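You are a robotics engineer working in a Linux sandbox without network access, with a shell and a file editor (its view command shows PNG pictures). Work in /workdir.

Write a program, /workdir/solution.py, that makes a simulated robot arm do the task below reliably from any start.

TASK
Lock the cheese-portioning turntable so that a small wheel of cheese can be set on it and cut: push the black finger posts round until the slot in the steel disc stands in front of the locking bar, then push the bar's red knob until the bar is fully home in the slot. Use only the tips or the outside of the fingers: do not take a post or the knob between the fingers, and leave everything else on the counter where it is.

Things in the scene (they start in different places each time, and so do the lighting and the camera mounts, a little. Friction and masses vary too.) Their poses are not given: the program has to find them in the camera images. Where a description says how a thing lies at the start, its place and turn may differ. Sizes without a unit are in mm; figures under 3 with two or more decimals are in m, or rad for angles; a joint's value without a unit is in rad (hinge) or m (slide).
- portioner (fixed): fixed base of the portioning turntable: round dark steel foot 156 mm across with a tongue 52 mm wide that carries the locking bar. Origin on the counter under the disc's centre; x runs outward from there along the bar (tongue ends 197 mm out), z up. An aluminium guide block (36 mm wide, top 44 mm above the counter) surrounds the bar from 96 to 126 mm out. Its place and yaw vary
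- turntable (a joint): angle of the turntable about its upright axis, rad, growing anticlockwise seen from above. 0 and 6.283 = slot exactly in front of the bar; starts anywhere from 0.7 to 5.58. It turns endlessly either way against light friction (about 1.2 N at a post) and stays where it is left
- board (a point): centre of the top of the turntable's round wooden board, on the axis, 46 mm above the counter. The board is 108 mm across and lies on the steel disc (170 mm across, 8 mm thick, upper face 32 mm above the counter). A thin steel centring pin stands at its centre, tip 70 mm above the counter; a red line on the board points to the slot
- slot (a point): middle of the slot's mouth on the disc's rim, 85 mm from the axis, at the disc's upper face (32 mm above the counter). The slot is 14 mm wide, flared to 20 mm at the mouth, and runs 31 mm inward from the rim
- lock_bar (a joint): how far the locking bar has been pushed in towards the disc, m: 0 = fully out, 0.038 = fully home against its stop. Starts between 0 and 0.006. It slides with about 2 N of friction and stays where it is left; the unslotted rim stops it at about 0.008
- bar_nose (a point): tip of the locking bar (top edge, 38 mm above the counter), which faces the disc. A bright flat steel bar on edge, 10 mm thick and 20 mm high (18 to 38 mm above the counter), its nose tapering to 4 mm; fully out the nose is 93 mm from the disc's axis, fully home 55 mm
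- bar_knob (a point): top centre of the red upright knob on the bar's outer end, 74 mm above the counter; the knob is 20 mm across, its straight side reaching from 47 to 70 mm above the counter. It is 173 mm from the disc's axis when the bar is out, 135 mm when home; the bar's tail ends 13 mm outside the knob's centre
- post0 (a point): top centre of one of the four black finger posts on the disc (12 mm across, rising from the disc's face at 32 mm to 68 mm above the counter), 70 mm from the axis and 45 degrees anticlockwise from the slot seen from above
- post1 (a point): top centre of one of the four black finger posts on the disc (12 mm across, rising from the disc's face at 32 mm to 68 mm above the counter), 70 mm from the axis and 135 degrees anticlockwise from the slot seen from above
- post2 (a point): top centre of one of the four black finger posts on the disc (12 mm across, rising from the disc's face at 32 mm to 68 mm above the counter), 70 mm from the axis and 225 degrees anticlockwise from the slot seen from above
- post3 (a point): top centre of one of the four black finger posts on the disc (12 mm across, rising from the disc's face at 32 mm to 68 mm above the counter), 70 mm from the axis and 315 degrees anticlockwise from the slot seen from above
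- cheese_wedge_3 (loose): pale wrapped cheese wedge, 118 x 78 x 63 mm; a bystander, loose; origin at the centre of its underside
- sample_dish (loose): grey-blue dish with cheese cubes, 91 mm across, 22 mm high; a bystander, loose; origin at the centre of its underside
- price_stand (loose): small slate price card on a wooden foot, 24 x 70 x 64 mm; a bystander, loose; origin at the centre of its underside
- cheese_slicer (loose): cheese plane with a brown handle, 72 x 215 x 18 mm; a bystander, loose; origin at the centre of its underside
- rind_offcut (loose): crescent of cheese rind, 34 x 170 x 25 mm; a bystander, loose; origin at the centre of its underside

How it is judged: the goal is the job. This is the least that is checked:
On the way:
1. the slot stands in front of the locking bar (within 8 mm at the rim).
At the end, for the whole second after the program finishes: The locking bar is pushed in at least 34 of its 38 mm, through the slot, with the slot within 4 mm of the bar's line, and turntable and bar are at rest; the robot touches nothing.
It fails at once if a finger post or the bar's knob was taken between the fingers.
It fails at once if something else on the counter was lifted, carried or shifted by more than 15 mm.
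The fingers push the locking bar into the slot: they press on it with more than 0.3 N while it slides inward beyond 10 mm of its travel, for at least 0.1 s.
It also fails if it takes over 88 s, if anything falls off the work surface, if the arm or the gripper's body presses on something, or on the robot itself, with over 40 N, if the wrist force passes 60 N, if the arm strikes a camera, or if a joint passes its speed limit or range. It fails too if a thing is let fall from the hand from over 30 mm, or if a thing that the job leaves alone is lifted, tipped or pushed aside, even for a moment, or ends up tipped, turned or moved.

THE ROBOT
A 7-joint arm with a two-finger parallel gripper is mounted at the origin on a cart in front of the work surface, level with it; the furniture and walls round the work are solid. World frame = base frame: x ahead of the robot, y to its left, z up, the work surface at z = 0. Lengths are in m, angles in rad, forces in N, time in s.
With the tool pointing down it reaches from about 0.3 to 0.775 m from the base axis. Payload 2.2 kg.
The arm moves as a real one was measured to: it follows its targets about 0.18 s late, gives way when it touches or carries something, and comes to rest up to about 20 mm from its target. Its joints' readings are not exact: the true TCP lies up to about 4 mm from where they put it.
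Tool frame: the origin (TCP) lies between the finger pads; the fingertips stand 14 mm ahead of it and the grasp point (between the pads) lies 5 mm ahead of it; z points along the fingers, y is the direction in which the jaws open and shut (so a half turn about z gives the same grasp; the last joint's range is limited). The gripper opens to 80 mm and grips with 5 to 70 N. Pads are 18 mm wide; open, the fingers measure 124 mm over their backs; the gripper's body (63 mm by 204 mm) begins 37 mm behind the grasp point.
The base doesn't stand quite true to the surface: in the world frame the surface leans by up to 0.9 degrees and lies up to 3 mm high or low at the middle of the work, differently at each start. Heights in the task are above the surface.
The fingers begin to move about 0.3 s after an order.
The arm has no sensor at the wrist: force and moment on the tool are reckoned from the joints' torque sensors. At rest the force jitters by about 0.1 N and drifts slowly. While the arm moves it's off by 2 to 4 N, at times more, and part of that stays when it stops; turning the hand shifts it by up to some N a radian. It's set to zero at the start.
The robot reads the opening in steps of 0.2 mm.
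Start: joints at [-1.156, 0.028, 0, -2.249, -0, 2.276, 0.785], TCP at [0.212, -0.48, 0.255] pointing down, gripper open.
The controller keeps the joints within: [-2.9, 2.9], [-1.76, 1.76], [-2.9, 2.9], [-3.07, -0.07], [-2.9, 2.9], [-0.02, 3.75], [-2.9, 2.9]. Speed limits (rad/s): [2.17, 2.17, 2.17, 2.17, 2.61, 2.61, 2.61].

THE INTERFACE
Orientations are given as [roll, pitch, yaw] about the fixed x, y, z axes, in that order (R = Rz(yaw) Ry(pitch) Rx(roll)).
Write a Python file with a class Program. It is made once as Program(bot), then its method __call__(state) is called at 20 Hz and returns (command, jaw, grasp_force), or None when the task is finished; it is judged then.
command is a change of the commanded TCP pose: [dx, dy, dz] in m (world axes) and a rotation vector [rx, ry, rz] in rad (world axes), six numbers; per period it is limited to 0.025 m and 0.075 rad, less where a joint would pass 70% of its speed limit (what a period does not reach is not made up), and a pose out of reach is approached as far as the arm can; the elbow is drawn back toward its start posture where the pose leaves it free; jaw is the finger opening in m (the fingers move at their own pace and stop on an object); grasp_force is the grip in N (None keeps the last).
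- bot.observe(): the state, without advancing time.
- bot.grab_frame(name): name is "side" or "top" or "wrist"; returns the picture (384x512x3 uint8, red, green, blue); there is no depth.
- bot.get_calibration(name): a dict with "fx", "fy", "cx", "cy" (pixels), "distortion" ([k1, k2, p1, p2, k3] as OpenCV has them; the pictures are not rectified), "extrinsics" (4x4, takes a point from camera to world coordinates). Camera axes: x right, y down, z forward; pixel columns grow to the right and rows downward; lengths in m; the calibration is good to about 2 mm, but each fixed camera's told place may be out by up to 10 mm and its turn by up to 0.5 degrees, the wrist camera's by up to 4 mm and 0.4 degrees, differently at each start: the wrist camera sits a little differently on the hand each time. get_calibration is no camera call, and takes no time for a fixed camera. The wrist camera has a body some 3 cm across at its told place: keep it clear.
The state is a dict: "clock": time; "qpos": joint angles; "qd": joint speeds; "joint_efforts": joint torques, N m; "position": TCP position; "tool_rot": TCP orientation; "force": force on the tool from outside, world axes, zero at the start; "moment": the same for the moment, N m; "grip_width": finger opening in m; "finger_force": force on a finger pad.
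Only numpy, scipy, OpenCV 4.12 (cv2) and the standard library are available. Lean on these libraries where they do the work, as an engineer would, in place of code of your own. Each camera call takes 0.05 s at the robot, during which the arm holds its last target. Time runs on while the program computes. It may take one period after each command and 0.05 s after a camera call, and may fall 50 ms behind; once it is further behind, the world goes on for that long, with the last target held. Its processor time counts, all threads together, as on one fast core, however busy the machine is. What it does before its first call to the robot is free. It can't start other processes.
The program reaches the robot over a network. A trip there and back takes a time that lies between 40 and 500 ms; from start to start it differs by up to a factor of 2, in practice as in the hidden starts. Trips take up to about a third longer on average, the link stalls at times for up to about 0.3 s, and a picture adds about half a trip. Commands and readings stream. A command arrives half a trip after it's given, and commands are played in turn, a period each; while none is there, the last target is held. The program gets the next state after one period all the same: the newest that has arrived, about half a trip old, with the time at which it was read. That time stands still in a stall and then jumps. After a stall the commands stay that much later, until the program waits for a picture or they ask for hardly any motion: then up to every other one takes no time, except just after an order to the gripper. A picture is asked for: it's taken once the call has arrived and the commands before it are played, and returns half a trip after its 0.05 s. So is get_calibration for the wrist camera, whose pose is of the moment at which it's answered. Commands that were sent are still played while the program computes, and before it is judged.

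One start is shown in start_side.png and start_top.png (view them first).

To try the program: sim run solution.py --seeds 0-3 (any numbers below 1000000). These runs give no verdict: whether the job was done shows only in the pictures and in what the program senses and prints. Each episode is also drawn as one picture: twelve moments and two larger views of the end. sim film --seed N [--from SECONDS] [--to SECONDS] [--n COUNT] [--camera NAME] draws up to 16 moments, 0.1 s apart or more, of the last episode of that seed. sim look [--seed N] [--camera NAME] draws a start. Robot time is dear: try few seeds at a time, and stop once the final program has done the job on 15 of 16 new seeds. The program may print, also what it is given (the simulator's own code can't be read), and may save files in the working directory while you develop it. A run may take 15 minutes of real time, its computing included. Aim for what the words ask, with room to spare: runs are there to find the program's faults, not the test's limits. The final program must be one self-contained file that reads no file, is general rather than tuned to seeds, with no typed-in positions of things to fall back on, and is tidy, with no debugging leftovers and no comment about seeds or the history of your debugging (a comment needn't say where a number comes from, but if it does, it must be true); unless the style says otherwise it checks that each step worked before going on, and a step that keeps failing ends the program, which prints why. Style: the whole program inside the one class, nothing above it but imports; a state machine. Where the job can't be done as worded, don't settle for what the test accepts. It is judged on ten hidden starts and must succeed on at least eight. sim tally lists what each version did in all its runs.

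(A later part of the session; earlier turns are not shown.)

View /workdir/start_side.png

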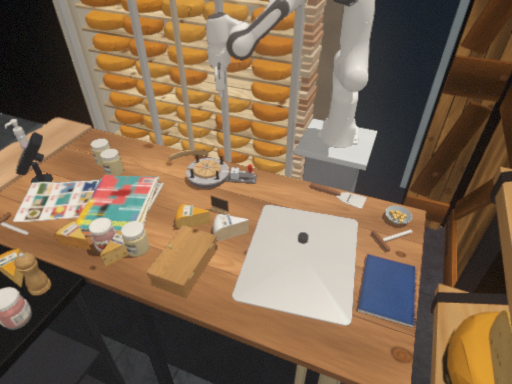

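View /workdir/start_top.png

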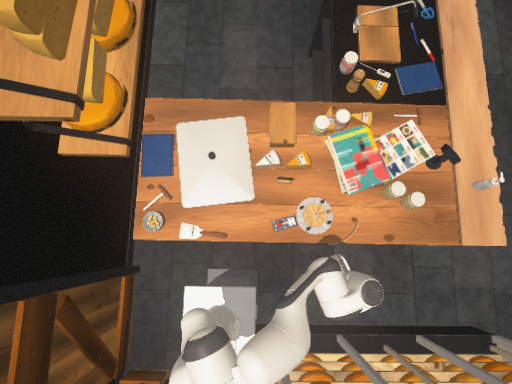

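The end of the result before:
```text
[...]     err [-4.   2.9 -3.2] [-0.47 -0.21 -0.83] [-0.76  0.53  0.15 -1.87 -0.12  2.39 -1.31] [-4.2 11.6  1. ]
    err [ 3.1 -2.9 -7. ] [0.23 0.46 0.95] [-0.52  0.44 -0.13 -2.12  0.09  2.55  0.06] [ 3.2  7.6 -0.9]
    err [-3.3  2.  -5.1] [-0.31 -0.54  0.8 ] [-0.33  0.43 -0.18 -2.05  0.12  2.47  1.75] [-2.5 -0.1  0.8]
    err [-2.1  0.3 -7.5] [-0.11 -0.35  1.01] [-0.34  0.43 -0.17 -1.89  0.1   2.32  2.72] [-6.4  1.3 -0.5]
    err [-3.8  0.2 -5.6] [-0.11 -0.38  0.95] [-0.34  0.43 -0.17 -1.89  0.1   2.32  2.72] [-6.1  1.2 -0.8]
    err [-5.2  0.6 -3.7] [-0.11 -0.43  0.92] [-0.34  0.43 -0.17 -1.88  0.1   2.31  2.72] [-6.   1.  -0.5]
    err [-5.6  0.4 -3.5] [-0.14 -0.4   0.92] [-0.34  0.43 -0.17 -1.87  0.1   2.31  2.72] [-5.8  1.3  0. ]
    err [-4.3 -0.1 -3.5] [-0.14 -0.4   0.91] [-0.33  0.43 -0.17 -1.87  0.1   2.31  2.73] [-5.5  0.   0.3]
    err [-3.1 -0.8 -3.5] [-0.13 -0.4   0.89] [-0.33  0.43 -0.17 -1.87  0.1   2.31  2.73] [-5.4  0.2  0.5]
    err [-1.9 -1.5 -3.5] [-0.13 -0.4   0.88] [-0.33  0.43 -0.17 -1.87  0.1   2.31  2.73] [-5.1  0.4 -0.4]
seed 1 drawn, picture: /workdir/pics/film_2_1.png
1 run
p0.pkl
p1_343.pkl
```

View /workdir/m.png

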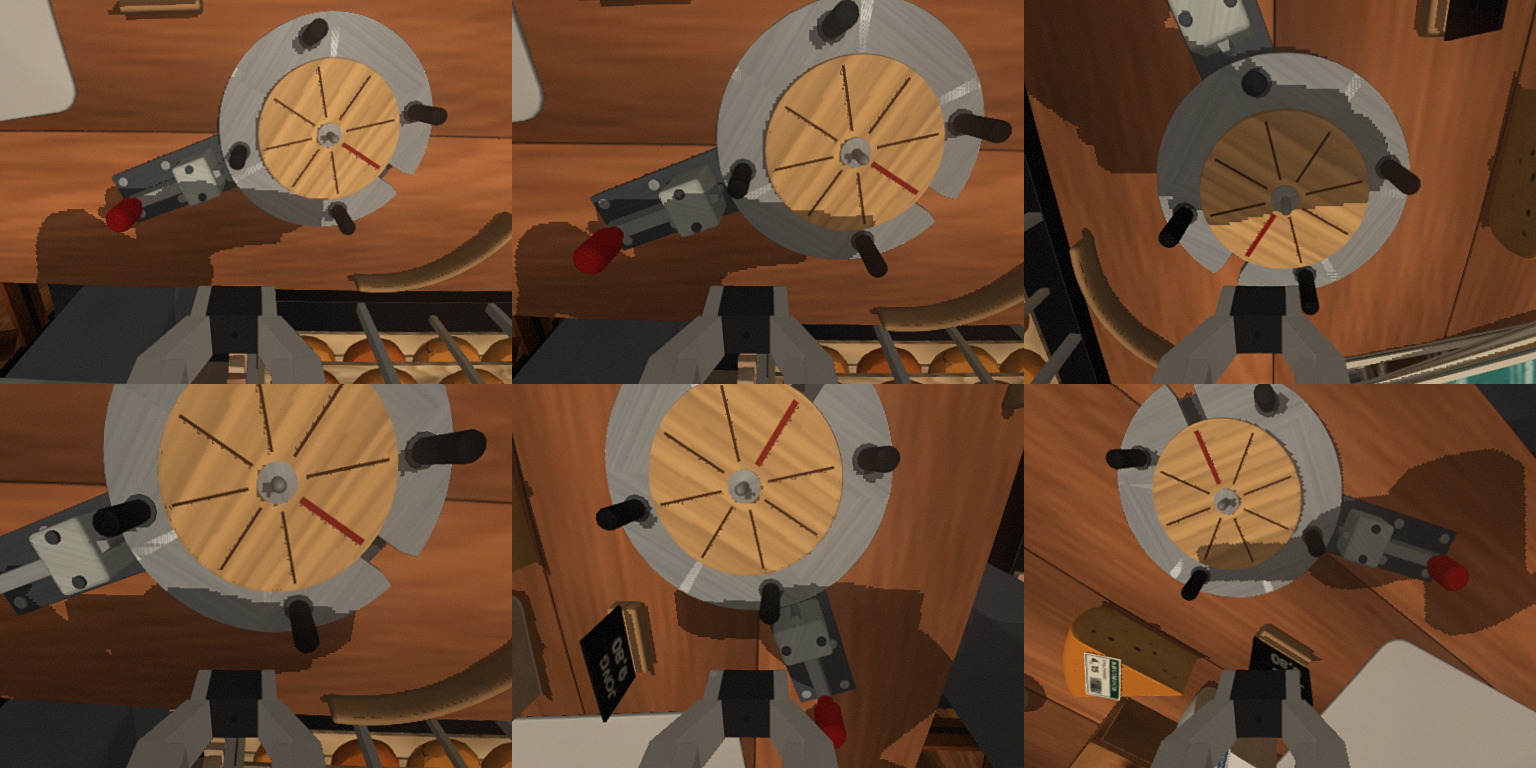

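```bash
cd /workdir; cat > t1.py <<'E'
import pickle,cv2,numpy as np
from scipy.spatial.transform import Rotation as Rot
np.set_printoptions(precision=2,suppress=True,linewidth=160)
l,sh=pickle.load(open('d/p1_343.pkl','rb'))
for n,c,im,st in sh:
    if n!='wrist':continue
    R=Rot.from_euler('xyz',st['tool_rot']).as_matrix();T=c['extrinsics']
    print(R.T@(T[:3,3]-st['position'])*1000,Rot.from_matrix(R.T@T[:3,:3]).as_euler('xyz',degrees=True))
for st,p,e in l[:130:3]:
    print('%.2f'%st['clock'],p*1000,(st['position']-p)*1000,st['force'],'%.4f'%st['grip_width'])
im=sh[2][2]
f=im.astype(np.float32)
w=(f[...,0]-f[...,2])/(f.sum(2)+30); r=(f[...,0]-f[...,1])/(f[...,0]+f[...,1]+20)
cv2.imwrite('m.png',np.vstack([cv2.resize(im[...,::-1],None,fx=2,fy=2,interpolation=cv2.INTER_CUBIC),cv2.cvtColor(np.clip(np.hstack([w*600,r*300]),0,255).astype(np.uint8),cv2.COLOR_GRAY2BGR)]))
E
python3 t1.py
```

View /workdir/m.png

```text
[ 80.02   6.34 -78.67] [-21.57   0.04  89.98]
[ 80.02   6.34 -78.67] [-21.57   0.04  89.98]
[ 80.02   6.34 -78.67] [-21.57   0.04  89.98]
[ 80.02   6.34 -78.67] [-21.57   0.04  89.98]
[ 80.02   6.34 -78.67] [-21.57   0.04  89.98]
[ 80.02   6.35 -78.67] [-21.57   0.04  89.98]
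0.00 [ 211.34 -478.97  253.06] [-0.34 -0.21  0.07] [0. 0. 0.] 0.0806
0.44 [ 216.18 -475.99  251.98] [-5.18 -3.18  1.15] [-0.07 -0.02 -0.03] 0.0806
0.61 [ 226.2  -469.84  249.77] [-15.19  -9.34   3.37] [-0.03  0.04 -0.03] 0.0806
0.73 [ 240.64 -460.96  246.57] [-29.64 -18.22   6.57] [-0.06  0.04 -0.01] 0.0806
0.91 [ 258.78 -449.81  242.55] [-45.69 -27.95  10.09] [-1.05  0.21  0.72] 0.0742
0.99 [ 279.88 -436.84  237.88] [-62.83 -38.35  13.98] [-1.75  0.78  0.99] 0.0665
1.19 [ 303.19 -422.52  232.71] [-68.87 -42.08  15.99] [-0.27  0.78  1.31] 0.0465
1.31 [ 327.98 -407.28  227.22] [-80.22 -48.98  18.87] [-0.37  1.74  2.21] 0.0350
1.47 [ 353.5  -391.59  221.57] [-84.71 -51.49  20.14] [-0.19  0.47  0.82] 0.0191
1.64 [ 379.03 -375.9   215.91] [-83.89 -50.54  20.13] [0.78 2.11 1.15] 0.0025
1.80 [ 403.82 -360.66  210.42] [-83.11 -48.95  19.77] [-0.31  2.08 -0.42] 0.0005
1.93 [ 427.13 -346.33  205.26] [-84.98 -47.57  19.24] [1.67 1.87 0.95] 0.0005
2.09 [ 448.22 -333.37  200.58] [-81.74 -41.23  16.89] [ 1.32  2.87 -1.01] 0.0005
2.26 [ 466.36 -322.22  196.57] [-73.99 -34.04  14.99] [ 2.3   4.83 -0.64] 0.0005
2.38 [ 480.81 -313.34  193.37] [-69.3  -30.72  14.21] [ 1.3   5.92 -0.88] 0.0005
2.53 [ 490.82 -307.18  191.15] [-57.84 -23.64  11.61] [ 0.17  5.35 -0.79] 0.0005
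2.71 [ 495.66 -304.21  190.07] [-40.72 -13.37   7.42] [ 1.06  6.45 -0.33] 0.0005
2.81 [ 496. -304.  190.] [-30.37  -7.35   4.88] [ 1.16  6.7  -0.7 ] 0.0005
2.94 [ 496. -304.  190.] [-18.7   -0.8    1.95] [-0.17  6.48 -0.37] 0.0005
3.16 [ 496. -304.  190.] [-6.94  5.61 -1.05] [1.26 6.83 0.25] 0.0005
3.29 [ 496. -304.  190.] [-4.73  6.37 -1.63] [1.06 6.82 0.51] 0.0005
3.46 [ 496. -304.  190.] [-4.93  5.12 -1.57] [0.95 7.41 0.81] 0.0005
3.61 [ 496. -304.  190.] [-5.22  4.35 -1.64] [1.9  8.33 0.21] 0.0005
3.75 [ 496. -304.  190.] [-5.26  4.17 -1.77] [ 2.01  8.46 -0.15] 0.0005
3.88 [ 496. -304.  190.] [-5.27  4.05 -1.88] [ 1.85  8.7  -0.12] 0.0005
4.67 [ 496.  -304.   188.6] [-5.57  3.12 -0.78] [ 1.44  9.03 -0.6 ] 0.0005
4.83 [ 496.   -304.    182.19] [-5.62  3.03  5.63] [ 1.52  9.13 -0.5 ] 0.0005
4.97 [ 496.  -304.   172.4] [-5.65  2.98 15.4 ] [ 1.56  8.98 -0.57] 0.0005
5.12 [ 496.   -304.    161.26] [-5.88  2.89 25.91] [1.83 9.11 0.4 ] 0.0005
5.27 [ 496.  -304.   150.8] [-5.73  2.87 33.09] [1.81 9.38 1.42] 0.0005
5.42 [ 496.   -304.    143.04] [-4.8   2.51 32.33] [1.74 7.82 2.5 ] 0.0005
5.58 [ 496. -304.  140.] [-3.97  2.14 23.15] [1.76 6.96 2.22] 0.0005
5.73 [ 496. -304.  140.] [-3.53  1.91 11.56] [1.11 7.17 2.45] 0.0005
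5.87 [ 496. -304.  140.] [-3.42  1.83  3.49] [1.3  5.93 1.66] 0.0005
6.03 [ 496. -304.  140.] [-3.54  1.75 -1.5 ] [0.6  6.51 1.96] 0.0005
6.17 [ 496. -304.  140.] [-3.58  1.61 -1.83] [0.61 6.67 1.93] 0.0005
6.32 [ 496. -304.  140.] [-3.58  1.55 -1.88] [0.36 6.9  1.91] 0.0005
6.47 [ 496. -304.  140.] [-3.57  1.55 -1.94] [0.38 6.92 1.94] 0.0005
6.62 [ 496. -304.  140.] [-3.58  1.54 -1.99] [0.48 6.89 2.  ] 0.0005
6.78 [ 496. -304.  140.] [-3.59  1.53 -2.03] [0.52 6.94 2.07] 0.0005
7.53 [ 496.48 -305.12  140.  ] [-4.08  2.64 -2.15] [0.41 6.93 2.01] 0.0005
7.71 [ 497.82 -308.25  140.  ] [-5.44  5.74 -2.15] [0.54 6.97 2.09] 0.0005
7.88 [ 499.87 -313.04  140.  ] [-7.52 10.46 -2.15] [0.74 6.94 2.03] 0.0005
8.01 [ 502.48 -319.12  140.  ] [-10.25  16.35  -2.16] [1.37 6.59 2.24] 0.0005
```

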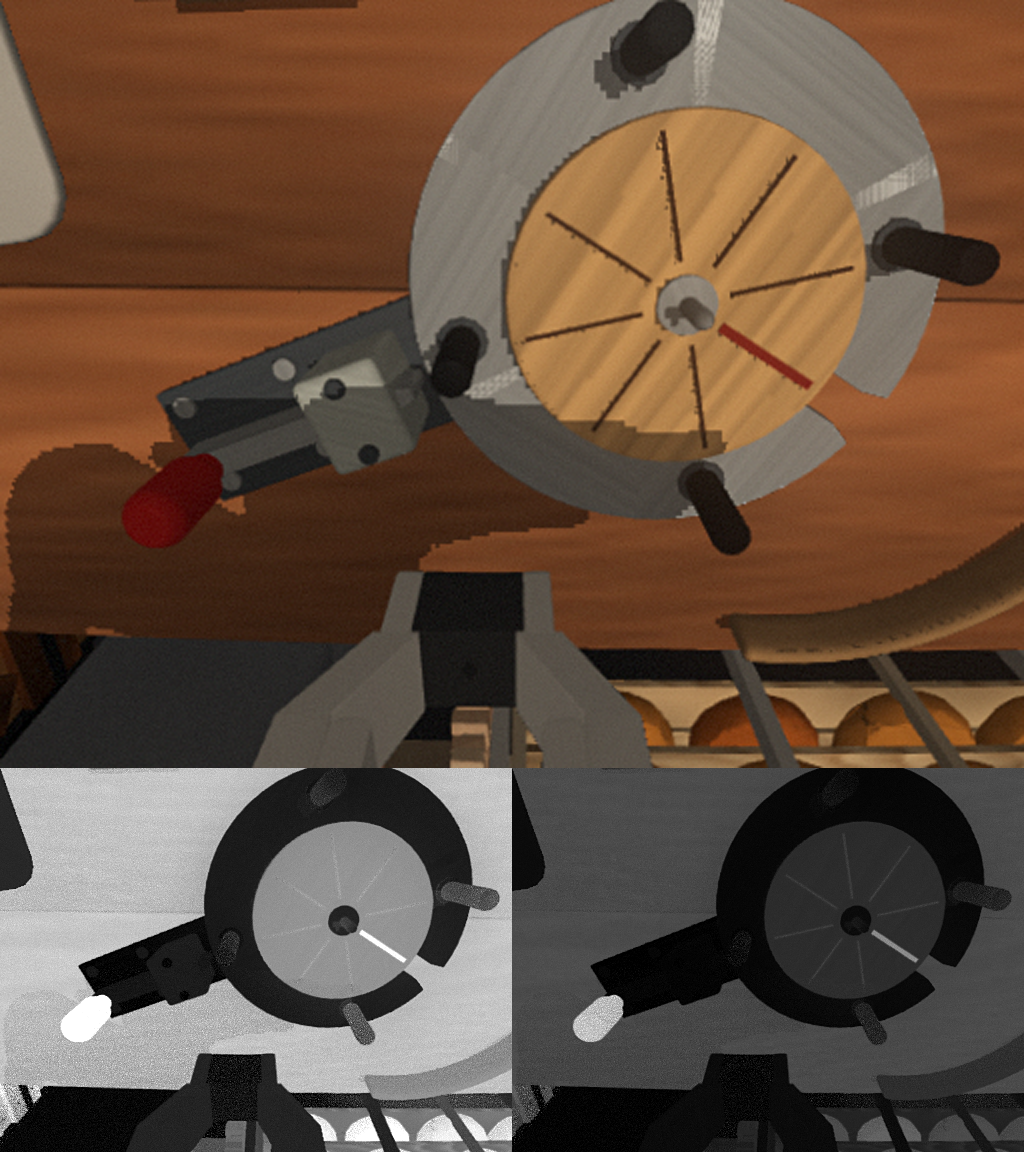

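```bash
cd /workdir; cat > solution.py <<'E'
import cv2
import numpy as np
from scipy import ndimage, optimize
from scipy.spatial.transform import Rotation


class Program:
    """Turns the portioner's slot to the locking bar, then pushes the bar home.

    The hand points down and stays shut; all pushing is done with the back of one finger.
    Each state is a generator that yields one command a period and returns the next state:

        FIND -> SURVEY -> DONE                                     bar seen home
                SURVEY -> REACH_POST -> SWEEP -> NUDGE -> WITHDRAW -> SURVEY
                SURVEY -> REACH_KNOB -> PUSH_BAR -> WITHDRAW -> SURVEY

    Lengths are in m, angles in rad, forces in N; heights of parts are above the counter.
    """

    # The portioner.
    DISC_R, DISC_Z = 0.085, 0.032
    BOARD_R, BOARD_Z = 0.054, 0.046
    POST_ORBIT, POST_R = 0.070, 0.006
    POST_ANGLES = np.radians([45, 135, 225, 315])
    KNOB_R, KNOB_SIDE_Z, KNOB_TOP_Z = 0.010, (0.047, 0.070), 0.074
    KNOB_OUT, BAR_TRAVEL = 0.173, 0.038

    # The hand.
    PERIOD = 0.05
    TIP_AHEAD = 0.014            # fingertips ahead of the TCP
    FINGER_BACK = 0.0145         # back of a shut fingertip from the TCP
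    WRIST_MIDDLE = np.pi / 4     # yaw less the arm's bearing with the last joint at mid range
    GRIP_FORCE = 10.0

    # Heights of the fingertips.
    PUSH_Z, CLEAR_Z, SURVEY_Z = 0.053, 0.100, 0.170

    # Motion.
    TRAVEL_SPEED, NEAR_SPEED, SWEEP_SPEED, BAR_SPEED = 0.16, 0.05, 0.045, 0.02
    TURN_SPEED = 0.85
    STAND_OFF = 0.015            # gap to a post or the knob while the fingers come down
    SWEEP_SHORT = np.radians(8)  # left for the nudges
    OVERTRAVEL = 0.016           # the most the target may pass the bar's stop
    STOP_FORCE, BUMP_FORCE = 9.0, 22.0

    # Checks.
    NUDGE_TOL, ALIGNED_TOL = np.radians(0.8), np.radians(2.2)
    HOME_TOL = 0.002
    MAX_NUDGES = 6
    MAX_TRIES = {"finding the portioner": 3, "measuring the portioner": 4,
                 "turning the disc": 4, "pushing the bar": 3}
    LAST_START = 72.0            # no push is begun later than this

    def __init__(self, bot):
        self.bot = bot
        self.states = {
            "FIND": self.find, "SURVEY": self.survey, "REACH_POST": self.reach_post,
            "SWEEP": self.sweep, "NUDGE": self.nudge, "REACH_KNOB": self.reach_knob,
            "PUSH_BAR": self.push_bar, "WITHDRAW": self.withdraw,
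        }
        self.state, self.activity = "FIND", None
        self.tries = dict.fromkeys(self.MAX_TRIES, 0)
        self.now = None              # newest reading
        self.wrist = self.mount = None
        self.goal = None             # wanted x, y, z, yaw of the TCP
        self.trim = np.zeros(3)      # added to the goal to make up for the arm's give
        self.sent = None             # goal plus trim, as last commanded
        self.centre = None           # centre of the board's top
        self.bar_angle = self.slot_angle = self.bar_in = None
        self.sense = 1.0             # way the disc is being turned
        self.post = self.lead = 0.0  # pushed post's angle from the slot; the hand's own angle
        self.push_dir = np.zeros(3)

    def __call__(self, state):
        self.now = state
        while self.state in self.states:
            if self.activity is None:
                self.activity = self.states[self.state]()
            try:
                return next(self.activity), 0.0, self.GRIP_FORCE
            except StopIteration as finished:
                self.state, self.activity = finished.value, None
        return None

    # ------------------------------------------------------------------ states

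    def find(self):
        """Finds the portioner roughly in the top camera, and how the wrist camera sits."""
        if self.goal is None:
            self.wrist = self.bot.get_calibration("wrist")
            now = self.bot.observe()
            self.mount = np.linalg.inv(self.tool_pose(now)) @ self.wrist["extrinsics"]
            self.goal = np.r_[now["position"], now["tool_rot"][2]]
            self.sent = self.goal.copy()
        if self.used_up("finding the portioner"):
            return "FAILED"
        yield from self.hold(0.1)
        view = self.make_view(self.bot.grab_frame("top"), self.bot.get_calibration("top"))
        centre = self.match_disc(view, (0.15, 0.90), (-0.90, 0.90), self.BOARD_Z, 0.004)
        if centre is None:
            return "FIND"
        self.centre, self.bar_angle = centre, self.rough_bar_angle(view, centre)
        return "SURVEY"

    def survey(self):
        """Measures disc and bar from above and picks what is left to do."""
        yaw = self.yaw_across_bar()
        spot = self.centre + 0.035 * (self.radial(self.bar_angle) + 0.7 * self.radial(yaw))
        spot -= self.mount[0, 3] * self.radial(yaw)
        yield from self.move(np.r_[spot[:2], self.tcp_height(self.SURVEY_Z), yaw],
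                             self.TRAVEL_SPEED)
        if not self.measure_all((yield from self.wrist_view())):
            return "FAILED" if self.used_up("measuring the portioner") else "SURVEY"
        if abs(self.wrap(self.yaw_across_bar() - yaw)) > 0.3:
            return "FAILED" if self.used_up("measuring the portioner") else "SURVEY"

        off = self.slot_error()
        print(f"{self.now['clock']:.1f} s: slot {np.degrees(off):+.1f} deg from the bar, "
              f"bar {1000 * self.bar_in:.1f} mm in")
        aligned = abs(off) < self.ALIGNED_TOL
        if aligned and self.bar_in > self.BAR_TRAVEL - self.HOME_TOL:
            print("Done: the bar is home in the slot.")
            return "DONE"
        if self.now["clock"] > self.LAST_START:
            print("Stopped: no time left for another push.")
            return "FAILED"
        if aligned or self.bar_in > self.BAR_TRAVEL / 3:
            return "FAILED" if self.used_up("pushing the bar") else "REACH_KNOB"
        return "FAILED" if self.used_up("turning the disc") else "REACH_POST"

    def reach_post(self):
        """Lowers the fingers behind the post whose path keeps the wrist nearest mid range."""
        turn = -self.slot_error()
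        self.sense = np.sign(turn)
        middle = self.middle_yaw()
        halfway = self.wrap(self.slot_angle + self.POST_ANGLES + turn / 2 + np.pi - middle)
        best = np.argmin(np.abs(halfway))
        self.post = self.POST_ANGLES[best]
        post_angle = middle + halfway[best] - np.pi - turn / 2
        self.lead = post_angle - self.sense * self.STAND_OFF / self.POST_ORBIT
        self.push_dir = self.sense * self.radial(self.lead + np.pi / 2)
        down = yield from self.come_down(self.pose_at_post(self.lead))
        return "SWEEP" if down else "WITHDRAW"

    def sweep(self):
        """Pushes the post round until the slot is a little short of the bar."""
        turn = max(abs(self.slot_error()) - self.SWEEP_SHORT, -self.SWEEP_SHORT / 2)
        free = yield from self.push_round(turn + self.STAND_OFF / self.POST_ORBIT)
        return "NUDGE" if free else "WITHDRAW"

    def nudge(self):
        """Looks at the board from where the hand is and pushes on by what is left."""
        for _ in range(self.MAX_NUDGES):
            view = yield from self.wrist_view()
            centre = self.fit_board(view, self.centre)
            slot = None if centre is None else self.fit_slot_angle(view, centre)
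            if slot is None:
                print("The board can't be made out from close by.")
                break
            self.slot_angle = slot
            if abs(self.wrap(slot + self.post - self.lead)) > 2 * self.SWEEP_SHORT:
                print("The post has not followed the finger.")
                break
            left = -self.sense * self.slot_error()
            if left < self.NUDGE_TOL:
                break
            if not (yield from self.push_round(0.9 * left)):
                break
        return "WITHDRAW"

    def reach_knob(self):
        """Lowers the fingers outside the knob."""
        self.push_dir = -self.radial(self.bar_angle)
        down = yield from self.come_down(self.pose_at_knob(self.bar_in - self.STAND_OFF))
        return "PUSH_BAR" if down else "WITHDRAW"

    def push_bar(self):
        """Pushes the knob inward, at the last slowly, until the bar's stop is felt."""
        def off_line():
            error = self.goal[:3] - self.now["position"]
            return error - (error @ self.push_dir) * self.push_dir

        if not (yield from self.move(self.pose_at_knob(self.BAR_TRAVEL - 0.004), self.BAR_SPEED,
                                     guard=self.BUMP_FORCE, error=off_line)):
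            return "WITHDRAW"
        sliding = self.now["force"].copy()
        for depth in np.arange(-0.004, self.OVERTRAVEL, 0.0003):
            if (sliding - self.now["force"]) @ self.push_dir > self.STOP_FORCE:
                break
            yield self.command(self.pose_at_knob(self.BAR_TRAVEL + depth))
        yield from self.hold(0.3)
        return "WITHDRAW"

    def withdraw(self):
        """Backs away from what was pushed and lifts the fingers clear."""
        pressed = max((self.goal[:3] + self.trim - self.now["position"]) @ self.push_dir, 0.0)
        back = self.goal - np.r_[(min(pressed, 0.015) + 0.008) * self.push_dir, 0.0]
        yield from self.move(back, self.NEAR_SPEED)
        yield from self.move(np.r_[back[:2], self.tcp_height(self.CLEAR_Z + 0.01), back[3]],
                             self.TRAVEL_SPEED / 2)
        self.trim[:] = 0.0
        return "SURVEY"

    def used_up(self, step):
        """Counts a try at a step; says so if there have been too many."""
        self.tries[step] += 1
        if self.tries[step] > self.MAX_TRIES[step]:
            print(f"Stopped: {step} keeps failing.")
            return True
        return False

    # ---------------------------------------------------------------- geometry

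    @staticmethod
    def wrap(angle):
        return (angle + np.pi) % (2 * np.pi) - np.pi

    @staticmethod
    def radial(angle):
        return np.stack([np.cos(angle), np.sin(angle), np.zeros_like(angle)], axis=-1)

    @staticmethod
    def tool_pose(reading):
        pose = np.eye(4)
        pose[:3, :3] = Rotation.from_euler("xyz", reading["tool_rot"]).as_matrix()
        pose[:3, 3] = reading["position"]
        return pose

    def polar(self, centre, angles, radii, height):
        """Grid of points [angle, radius] round the axis at a height above the counter."""
        return (centre + [0, 0, height - self.BOARD_Z]
                + self.radial(angles)[:, None] * np.asarray(radii)[None, :, None])

    def slot_error(self):
        return self.wrap(self.slot_angle - self.bar_angle)

    def tcp_height(self, tip_height):
        return self.centre[2] - self.BOARD_Z + tip_height + self.TIP_AHEAD

    def middle_yaw(self):
        return np.arctan2(self.centre[1], self.centre[0]) + self.WRIST_MIDDLE

    def yaw_across_bar(self):
        """The yaw nearest the wrist's mid range that turns a finger's back to the knob."""
        middle = self.middle_yaw()
        return middle + self.wrap(2 * (self.bar_angle + np.pi / 2 - middle)) / 2

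    def pose_at_post(self, angle):
        """Finger against a post at this angle, with the wrist camera over the board."""
        spot = (self.centre + self.POST_ORBIT * self.radial(angle)
                - self.sense * (self.POST_R + self.FINGER_BACK) * self.radial(angle + np.pi / 2))
        return np.r_[spot[:2], self.tcp_height(self.PUSH_Z), angle + np.pi]

    def pose_at_knob(self, bar_in):
        """Finger against the knob with the bar this far in."""
        reach = self.KNOB_OUT - bar_in + self.KNOB_R + self.FINGER_BACK
        spot = self.centre + reach * self.radial(self.bar_angle)
        return np.r_[spot[:2], self.tcp_height(self.PUSH_Z), self.yaw_across_bar()]

    # ------------------------------------------------------------------ motion

    def command(self, goal):
        """The command that takes the arm's target to this goal, trim included."""
        self.goal = np.array(goal)
        step = self.goal + np.r_[self.trim, 0.0] - self.sent
        step[:3] *= min(1.0, 0.02 / max(np.linalg.norm(step[:3]), 1e-9))
        self.sent += step
        return np.r_[step[:3], 0.0, 0.0, step[3]]

    def hold(self, seconds):
        for _ in range(round(seconds / self.PERIOD)):
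            yield self.command(self.goal)

    def add_trim(self, error):
        """Integral action, slow enough for a second's delay in the loop."""
        self.trim = np.clip(self.trim + 0.8 * self.PERIOD * np.clip(error, -0.008, 0.008),
                            -0.025, 0.025)

    def follow(self, path, seconds, guard=None, error=None):
        """Runs path(0..1) with soft ends; returns False if the force changes by over guard."""
        start_force = self.now["force"].copy()
        count = int(np.ceil(max(seconds, 0.4) / self.PERIOD))
        for share in (1 - np.cos(np.pi * np.arange(1, count + 1) / count)) / 2:
            if guard and np.linalg.norm(self.now["force"] - start_force) > guard:
                print(f"Unexpected force in {self.state}.")
                return False
            if error:
                self.add_trim(error())
            yield self.command(path(share))
        return True

    def move(self, goal, speed, guard=None, error=None):
        start, change = self.goal.copy(), goal - self.goal
        seconds = max(np.linalg.norm(change[:3]) / speed, abs(change[3]) / self.TURN_SPEED)
        return (yield from self.follow(lambda share: start + share * change, seconds, guard, error))

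    def settle(self, tolerance, seconds):
        """Waits for the arm to stop, then trims it onto its goal; returns the distance left."""
        yield from self.hold(0.4)
        for _ in range(round(1.5 / self.PERIOD)):
            if np.abs(self.now["qd"]).max() < 0.03:
                break
            yield self.command(self.goal)
        for _ in range(round(seconds / self.PERIOD)):
            error = self.goal[:3] - self.now["position"]
            if np.linalg.norm(error) < tolerance:
                break
            self.add_trim(error)
            yield self.command(self.goal)
        return np.linalg.norm(self.goal[:3] - self.now["position"])

    def come_down(self, pose):
        """Goes above a pose and straight down to it; returns whether the fingers got there."""
        above = np.r_[pose[:2], self.tcp_height(self.CLEAR_Z), pose[3]]
        yield from self.move(above, self.TRAVEL_SPEED)
        there = (yield from self.settle(0.003, 2.5)) < 0.008
        if self.now["grip_width"] > 0.003:
            print("The fingers are not shut.")
            return False
        there = there and (yield from self.move(pose, self.NEAR_SPEED, guard=self.BUMP_FORCE))
        there = there and (yield from self.settle(0.0025, 1.5)) < 0.006
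        if not there:
            print(f"The fingers did not get into place in {self.state}.")
        return there

    def push_round(self, turn):
        """Carries the finger round the axis, turning with it and holding radius and height."""
        start, change = self.lead, self.sense * turn

        def path(share):
            self.lead = start + share * change
            self.push_dir = self.sense * self.radial(self.lead + np.pi / 2)
            return self.pose_at_post(self.lead)

        def off_circle():
            out = (self.now["position"] - self.centre)[:2]
            wanted = np.linalg.norm((self.goal[:3] - self.centre)[:2])
            return np.r_[out * (wanted / np.linalg.norm(out) - 1),
                         self.goal[2] - self.now["position"][2]]

        return (yield from self.follow(path, 0.3 + turn * self.POST_ORBIT / self.SWEEP_SPEED,
                                       self.BUMP_FORCE, off_circle))

    # ------------------------------------------------------------------ vision

    def wrist_view(self):
        """Lets the arm come to rest and takes a wrist picture."""
        yield from self.hold(0.7)
        picture = self.bot.grab_frame("wrist")
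        self.now = self.bot.observe()
        return self.make_view(picture,
                              dict(self.wrist, extrinsics=self.tool_pose(self.now) @ self.mount))

    @staticmethod
    def make_view(picture, calibration):
        """Camera model and colour maps; the two colour ratios hardly change in shadow."""
        red, green, blue = cv2.split(picture.astype(np.float32))
        to_camera = np.linalg.inv(calibration["extrinsics"])
        matrix = np.array([[calibration["fx"], 0, calibration["cx"]],
                           [0, calibration["fy"], calibration["cy"]], [0, 0, 1]])
        return {
            "model": (cv2.Rodrigues(to_camera[:3, :3])[0], to_camera[:3, 3].copy(), matrix,
                      np.asarray(calibration["distortion"], float)),
            "eye": np.asarray(calibration["extrinsics"])[:3, 3],
            "wood": (red - blue) / (red + green + blue + 30),
            "red": (red - green) / (red + green + 20),
            "light": np.log(green + 10),
        }

    @staticmethod
    def project(view, points):
        pixels = cv2.projectPoints(np.reshape(points, (-1, 3)), *view["model"])[0]
        return pixels.reshape(*np.shape(points)[:-1], 2)

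    def sample(self, view, name, points):
        """A colour map's values at a grid of world points; NaN outside the picture."""
        pixels = self.project(view, points)
        return ndimage.map_coordinates(view[name], [pixels[..., 1], pixels[..., 0]],
                                       order=1, cval=np.nan)

    def match_disc(self, view, x_range, y_range, board_z, step):
        """Rough centre of the board: a grey ring with wood inside and outside it."""
        x, y = np.meshgrid(np.arange(*x_range, step), np.arange(*y_range, step), indexing="ij")
        z = np.full_like(x, board_z - (self.BOARD_Z - self.DISC_Z) / 2)
        plan = self.sample(view, "wood", np.dstack([x, y, z]))
        plan[np.isnan(plan)] = np.nanmean(plan)
        half = round(0.1 / step)
        radius = step * np.hypot(*np.mgrid[-half:half + 1, -half:half + 1])
        wooden = (radius < self.BOARD_R) | (radius > self.DISC_R)
        score = cv2.matchTemplate(plan, wooden.astype(np.float32), cv2.TM_CCOEFF_NORMED,
                                  mask=(radius < 0.1).astype(np.float32))
        score[~np.isfinite(score) | (score > 1)] = 0
        row, col = np.unravel_index(score.argmax(), score.shape)
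        if score[row, col] < 0.45:
            return None
        return np.array([x[row + half, col + half], y[row + half, col + half], board_z])

    def rough_bar_angle(self, view, centre):
        """Direction from the axis in which a grey tongue carries something red."""
        angles = np.radians(np.arange(360.0))
        knob = self.sample(view, "red", self.polar(
            centre, angles, np.arange(0.130, 0.182, 0.002), np.mean(self.KNOB_SIDE_Z)))
        tongue = self.sample(view, "wood", self.polar(
            centre, angles, np.arange(0.095, 0.125, 0.003), self.DISC_Z))
        score = (ndimage.uniform_filter1d(np.nan_to_num(knob).max(1), 5, mode="wrap")
                 - ndimage.uniform_filter1d(np.nan_to_num(tongue, nan=0.3).mean(1), 11, mode="wrap"))
        return angles[score.argmax()]

    def fit_board(self, view, centre):
        """Centre of the board's top, height included, from the board's outline."""
        angles = np.radians(np.arange(0.0, 360.0, 2.0))
        for reach in (0.010, 0.004):
            radii = self.BOARD_R + np.arange(-reach, reach, 0.0002)
            wood = self.sample(view, "wood", self.polar(centre, angles, radii, self.BOARD_Z))
            fall = -ndimage.gaussian_filter1d(wood, 3.0, axis=1, order=1, mode="nearest")
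            seen = np.flatnonzero(np.isfinite(fall).all(1))
            if len(seen) < 70:
                return None
            seen = seen[fall[seen].max(1) > 0.5 * np.median(fall[seen].max(1))]
            edge = centre + self.radial(angles[seen]) * radii[fall[seen].argmax(1), None]
            rays = (edge - view["eye"]) / (edge - view["eye"])[:, 2:]

            def misfit(guess):
                hits = view["eye"] + rays * (guess[2] - view["eye"][2])
                return np.linalg.norm(hits - guess, axis=1) - self.BOARD_R

            fit = optimize.least_squares(misfit, centre, loss="cauchy", f_scale=0.0004,
                                         x_scale=0.001)
            centre = fit.x
        return centre if np.sum(np.abs(fit.fun) < 0.0008) >= 65 else None

    def fit_slot_angle(self, view, centre):
        """Direction of the board's red line, refined on all eight of its evenly spaced lines."""
        angles = np.radians(np.arange(0.0, 360.0, 0.5))
        points = self.polar(centre, angles, np.arange(0.018, 0.046, 0.001), self.BOARD_Z)

        def ridges(values):
            seen = np.isfinite(values)
            values = np.where(seen, values, np.nanmedian(values))
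            values = values - ndimage.median_filter(values, size=(41, 1), mode="wrap")
            profile = (values * seen).sum(1) / np.maximum(seen.sum(1), 6)
            return ndimage.gaussian_filter1d(profile, 2.0, mode="wrap")

        red = ridges(self.sample(view, "red", points))
        rough = angles[red.argmax()]
        others = red[np.abs(self.wrap(angles - rough)) > 0.3].max()
        if red.max() < max(0.04, 1.6 * others):
            return None
        dark = ridges(-self.sample(view, "light", points)).reshape(8, -1).sum(0)
        weights = np.maximum(dark - dark.max() / 2, 0)
        shift = np.angle(weights @ np.exp(8j * (angles[:len(dark)] - rough))) / 8
        return rough + shift if abs(shift) < np.radians(3) else None

    def fit_knob(self, view, centre):
        """Place of the knob's axis relative to the disc's, from the outline of its head."""
        direction = self.radial(self.rough_bar_angle(view, centre))
        line = np.linspace(0.130, 0.180, 51)[:, None] * direction
        lift = np.array([0, 0, np.mean(self.KNOB_SIDE_Z) - self.BOARD_Z])
        redness = ndimage.uniform_filter1d(
            np.nan_to_num(self.sample(view, "red", centre + lift + line)), 9)
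        start = line[redness.argmax()]
        col, row = np.round(self.project(view, centre + lift + start)).astype(int)
        red = cv2.GaussianBlur(view["red"], (0, 0), 0.7)
        around = np.percentile(red[max(row - 50, 0):row + 50, max(col - 50, 0):col + 50], 75)
        if redness.max() < around + 0.1:
            return None
        blobs = ndimage.label(red > (redness.max() + around) / 2)[0]
        near = blobs[max(row - 5, 0):row + 6, max(col - 5, 0):col + 6]
        if not near.any():
            return None
        pixels = np.argwhere(blobs == np.bincount(near[near > 0]).argmax())[:, ::-1]

        ring = np.radians(np.arange(0.0, 360.0, 10.0))
        shape = np.concatenate([self.polar(centre, ring, [self.KNOB_R], z)[:, 0]
                                for z in self.KNOB_SIDE_Z]
                               + [self.polar(centre, ring, [0.6 * self.KNOB_R], self.KNOB_TOP_Z)[:, 0]])
        foot, head = self.project(view, centre + start + [[0, 0, 0], [0, 0, 0.02]])
        normals = self.radial(ring)[:, :2]
        normals = normals[normals @ (head - foot) > -0.3 * np.linalg.norm(head - foot)]
        extent = (pixels @ normals.T).max(0) + 0.3

        def misfit(place):
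            return (self.project(view, shape + np.r_[place, 0]) @ normals.T).max(0) - extent

        fit = optimize.least_squares(misfit, start[:2], loss="soft_l1", x_scale=0.001)
        return fit.x if np.sqrt(np.mean(fit.fun ** 2)) < 2.0 else None

    def measure_all(self, view):
        """Updates centre, slot and bar from a survey view; returns whether all were seen."""
        x, y, z = self.centre
        centre = self.match_disc(view, (x - 0.15, x + 0.15), (y - 0.15, y + 0.15), z, 0.002)
        centre = None if centre is None else self.fit_board(view, centre)
        if centre is None or abs(centre[2] - self.BOARD_Z) > 0.02:
            print("The board can't be made out.")
            return False
        self.centre = centre
        slot, knob = self.fit_slot_angle(view, centre), self.fit_knob(view, centre)
        if slot is None or knob is None:
            print(f"The {'red line' if slot is None else 'knob'} can't be made out.")
            return False
        self.slot_angle, self.bar_angle = slot, np.arctan2(knob[1], knob[0])
        self.bar_in = self.KNOB_OUT - np.linalg.norm(knob)
        return -0.005 < self.bar_in < self.BAR_TRAVEL + 0.005
E
cat > t2.py <<'E'
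import pickle,cv2,numpy as np,time
from solution import Program
np.set_printoptions(precision=2,suppress=True,linewidth=160)
l,sh=pickle.load(open('d/p1_343.pkl','rb'))
P=Program(None); out=[]
for n,c,im,st in sh:
    v=P.make_view(im,c); t=time.time()
    if n=='top':
        c0=P.match_disc(v,(0.15,0.9),(-0.9,0.9),0.046,0.004); print(c0,np.degrees(P.rough_bar_angle(v,c0)),time.time()-t); ctop=c
    if n!='wrist':continue
    P.centre=c0.copy(); P.bar_in=None
    ok=P.measure_all(v); s=P.fit_slot_angle(v,P.centre)
    print(ok,P.centre*1000,np.degrees(s),P.bar_in and (np.degrees(P.bar_angle),P.bar_in*1000),time.time()-t)
    o=cv2.resize(im[...,::-1],None,fx=3,fy=3,interpolation=cv2.INTER_CUBIC)
    def dr(p):
        for u in P.project(v,p).reshape(-1,2): cv2.circle(o,tuple(np.round((u+.5)*3-.5).astype(int)),1,(0,255,0),-1)
    a=np.radians(np.arange(0,360,6.))
    dr(P.polar(P.centre,a,[.054],.046));dr(P.polar(P.centre,a,[.085],.032))
    for k in P.POST_ANGLES: dr(P.polar(P.centre+.07*P.radial(s+k),a[::4],[.006],.068))
    for k in (-1,1): dr(P.polar(P.centre+k*.007*P.radial(s+np.pi/2),np.array([s]),np.arange(.055,.086,.003),.032))
    if ok:
        for z in (.047,.07): dr(P.polar(P.centre+(.173-P.bar_in)*P.radial(P.bar_angle),a[::2],[.01],z))
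        for k in (-1,1): dr(P.polar(P.centre+k*.005*P.radial(P.bar_angle+np.pi/2),np.array([P.bar_angle]),np.arange(.09,.186,.003),.038))
    out.append(o)
cv2.imwrite('m.png',np.vstack([out[1][:900],out[5][:760]]))
for i in range(1,7):
    v=P.make_view(cv2.imread(f'pics/look_{i}.png')[...,::-1],ctop);c0=P.match_disc(v,(0.15,0.9),(-0.9,0.9),0.046,0.004); print(c0,np.degrees(P.rough_bar_angle(v,c0)))
E
python3 t2.py
```

View /workdir/m.png

```text
[ 0.53 -0.34  0.05] 112.0 0.24115943908691406
True [ 527.71 -362.14   45.7 ] 237.49133805502765 (np.float64(109.88123744103189), np.float64(2.210068852890684)) 0.11156225204467773
True [ 528.63 -360.32   45.77] 237.55558088184975 (np.float64(110.09461984431829), np.float64(1.2549379142814676)) 0.11908316612243652
The knob can't be made out.
False [ 530.29 -364.03   44.93] 237.78831273224563 None 0.10405397415161133
The knob can't be made out.
False [ 529.64 -360.24   44.  ] 237.46451706077303 None 0.10635733604431152
The knob can't be made out.
False [ 532.17 -359.25   44.57] 237.4853970525988 None 0.11384439468383789
True [ 532.6  -362.65   45.03] 237.57757992474797 (np.float64(109.69645426046083), np.float64(0.924466617294617)) 0.11084961891174316
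[ 0.53 -0.34  0.05] 112.0
[ 0.48 -0.37  0.05] 92.0
[ 0.47 -0.34  0.05] 102.0
[ 0.47 -0.26  0.05] 111.0
[ 0.45 -0.39  0.05] 96.00000000000001
[ 0.46 -0.27  0.05] 96.00000000000001
```

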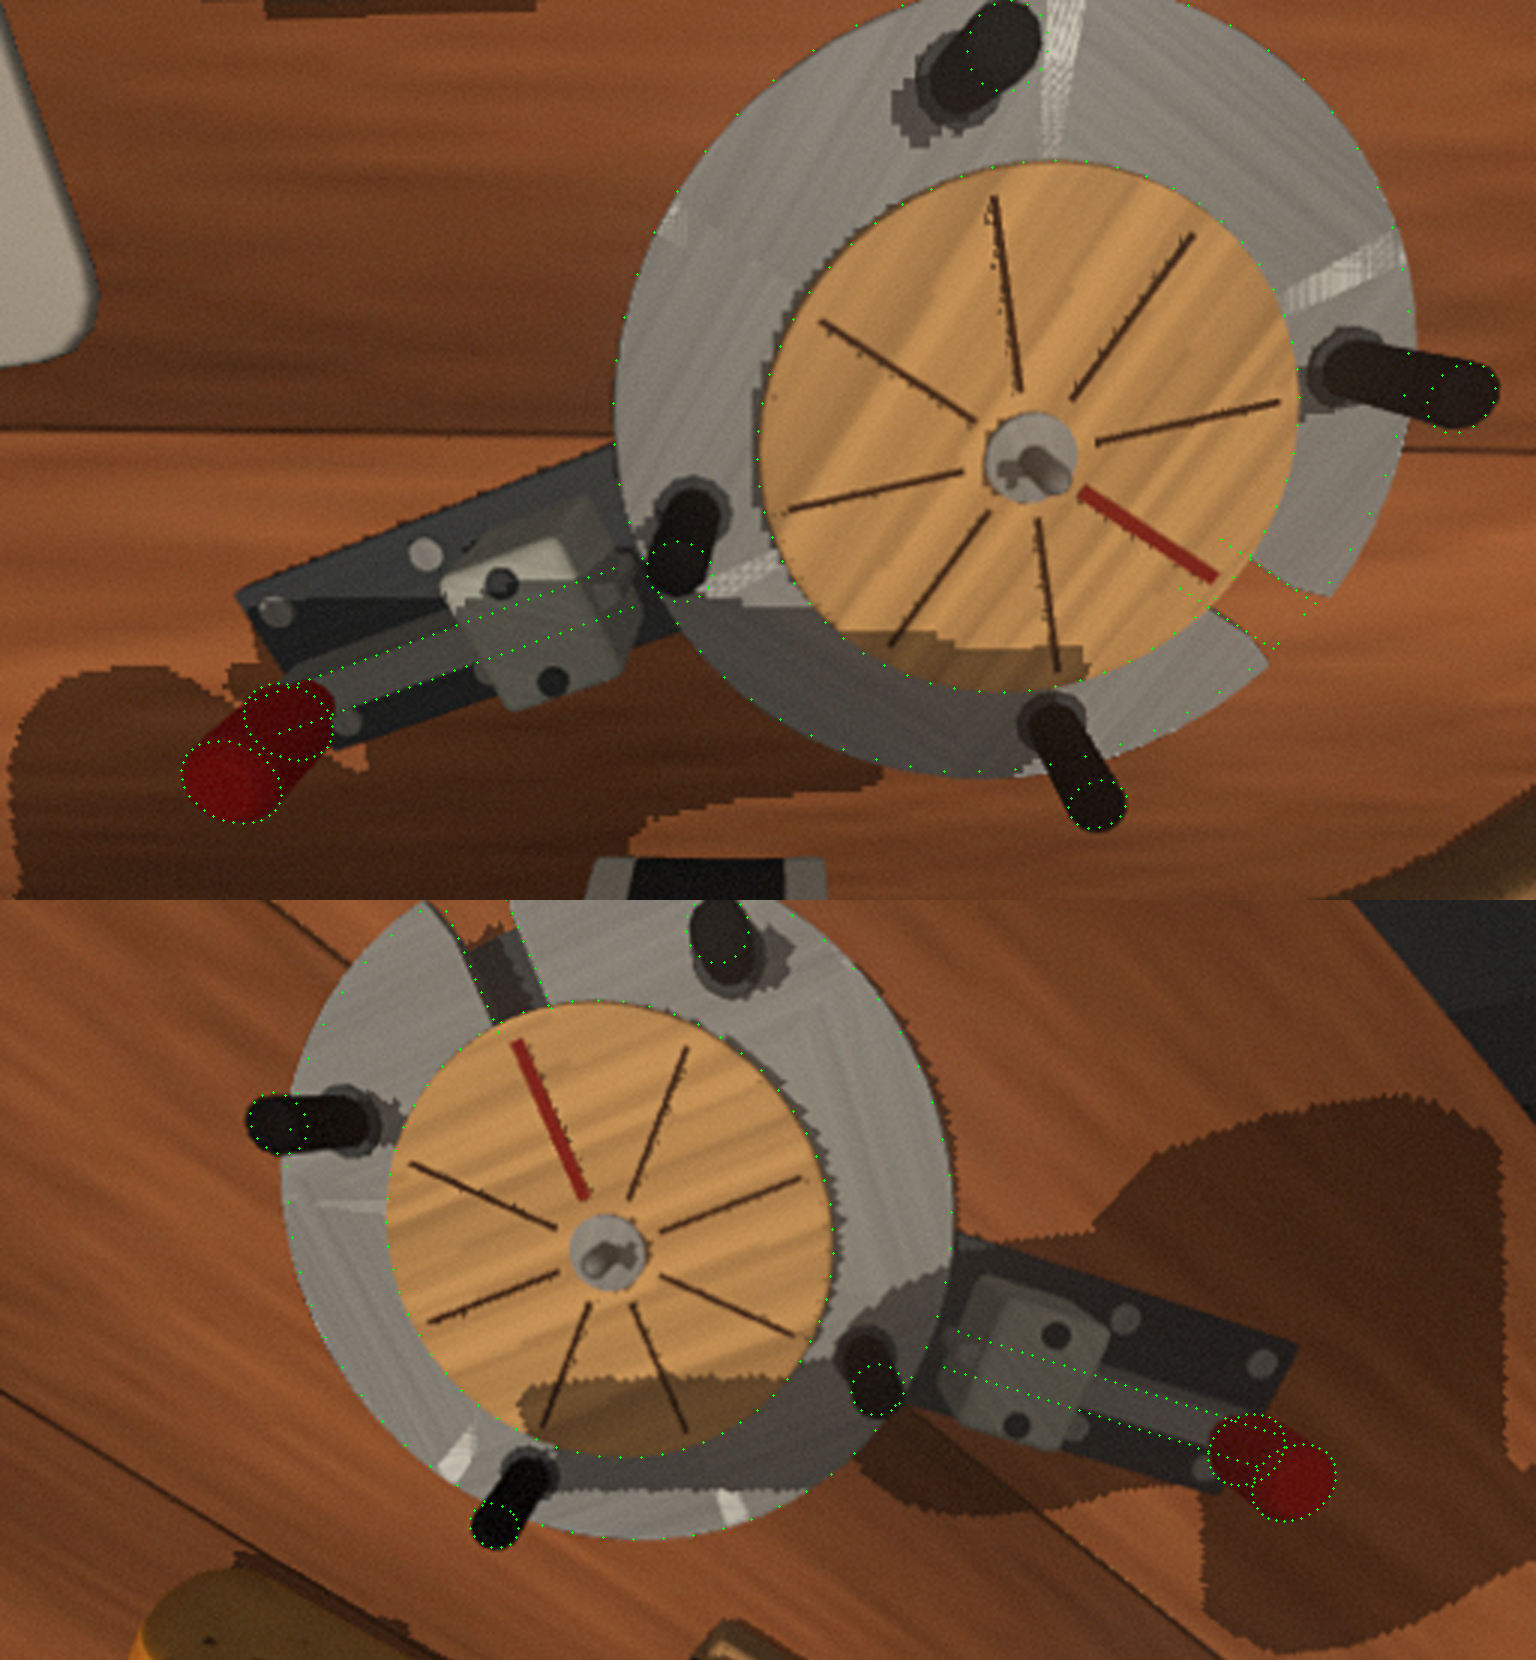

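```bash
cd /workdir; cat > wrap.txt <<'E'

import pickle
Base=Program
class Program(Base):
    def __init__(s,bot):
        Base.__init__(s,bot); s.L=[]; s.V=[]; s.last=None
    def make_view(s,p,c):
        s.V.append((s.state,s.now['clock'],p,c)); return Base.make_view(p,c)
    def fit_slot_angle(s,v,c):
        r=Base.fit_slot_angle(s,v,c)
        if s.state=='NUDGE' and r is not None: print('  nudge %.1f err %.2f lead-post %.1f'%(s.now['clock'],np.degrees(s.wrap(r-s.bar_angle)),np.degrees(s.sense*s.wrap(s.lead-r-s.post))),np.round((c-s.centre)*1000,1))
        return r
    def __call__(s,st):
        r=Base.__call__(s,st)
        s.L.append((s.state,st,s.goal.copy(),s.trim.copy(),s.push_dir.copy(),None if s.centre is None else s.centre.copy()))
        if r is None:
            n='d/r_%d.pkl'%(s.V[0][3]['extrinsics'][0,3]*1e6); print(n); pickle.dump((s.L,s.V),open(n,'wb'))
        return r
E
cat solution.py wrap.txt > dev.py; sim run dev.py --seeds 1-2
```

```text
seed 1: ran (40.07 s, 0.39 s of it while the program computed)
  peaks (forces smoothed over 0.04 s; joint_speed as a share of its limit): {'wrist_N': 10.6, 'joint_speed': 0.46}
  printed:
    3.8 s: slot +127.7 deg from the bar, bar 2.0 mm in
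      nudge 16.6 err 8.59 lead-post 0.6 [ 2.9  5.  -0.2]
      nudge 18.2 err 1.52 lead-post 1.2 [ 3.2  5.3 -0.2]
      nudge 19.7 err 0.75 lead-post 1.8 [ 3.4  5.4 -0.2]
    22.9 s: slot +1.0 deg from the bar, bar 0.9 mm in
    38.6 s: slot +1.0 deg from the bar, bar 37.1 mm in
    Done: the bar is home in the slot.
    d/r_357579.pkl
seed 2: ran (48.03 s, 0.28 s of it while the program computed)
  peaks (forces smoothed over 0.04 s; joint_speed as a share of its limit): {'wrist_N': 19.57, 'joint_speed': 0.54}
  printed:
    3.8 s: slot -152.2 deg from the bar, bar 3.3 mm in
    Unexpected force in SWEEP.
    16.7 s: slot -43.7 deg from the bar, bar 3.0 mm in
      nudge 25.2 err -7.95 lead-post -0.0 [3.9 0.4 0.1]
      nudge 27.1 err -1.95 lead-post 1.1 [ 4.8 -0.  -0. ]
      nudge 28.7 err -0.64 lead-post 1.6 [ 4.9 -0.1 -0. ]
    32.2 s: slot -0.8 deg from the bar, bar 2.8 mm in
    46.5 s: slot -0.8 deg from the bar, bar 37.0 mm in
    Done: the bar is home in the slot.
    d/r_326767.pkl
seed 1 drawn, picture: /workdir/pics/film_4_1.png
seed 2 drawn, picture: /workdir/pics/film_4_2.png
2 run
```

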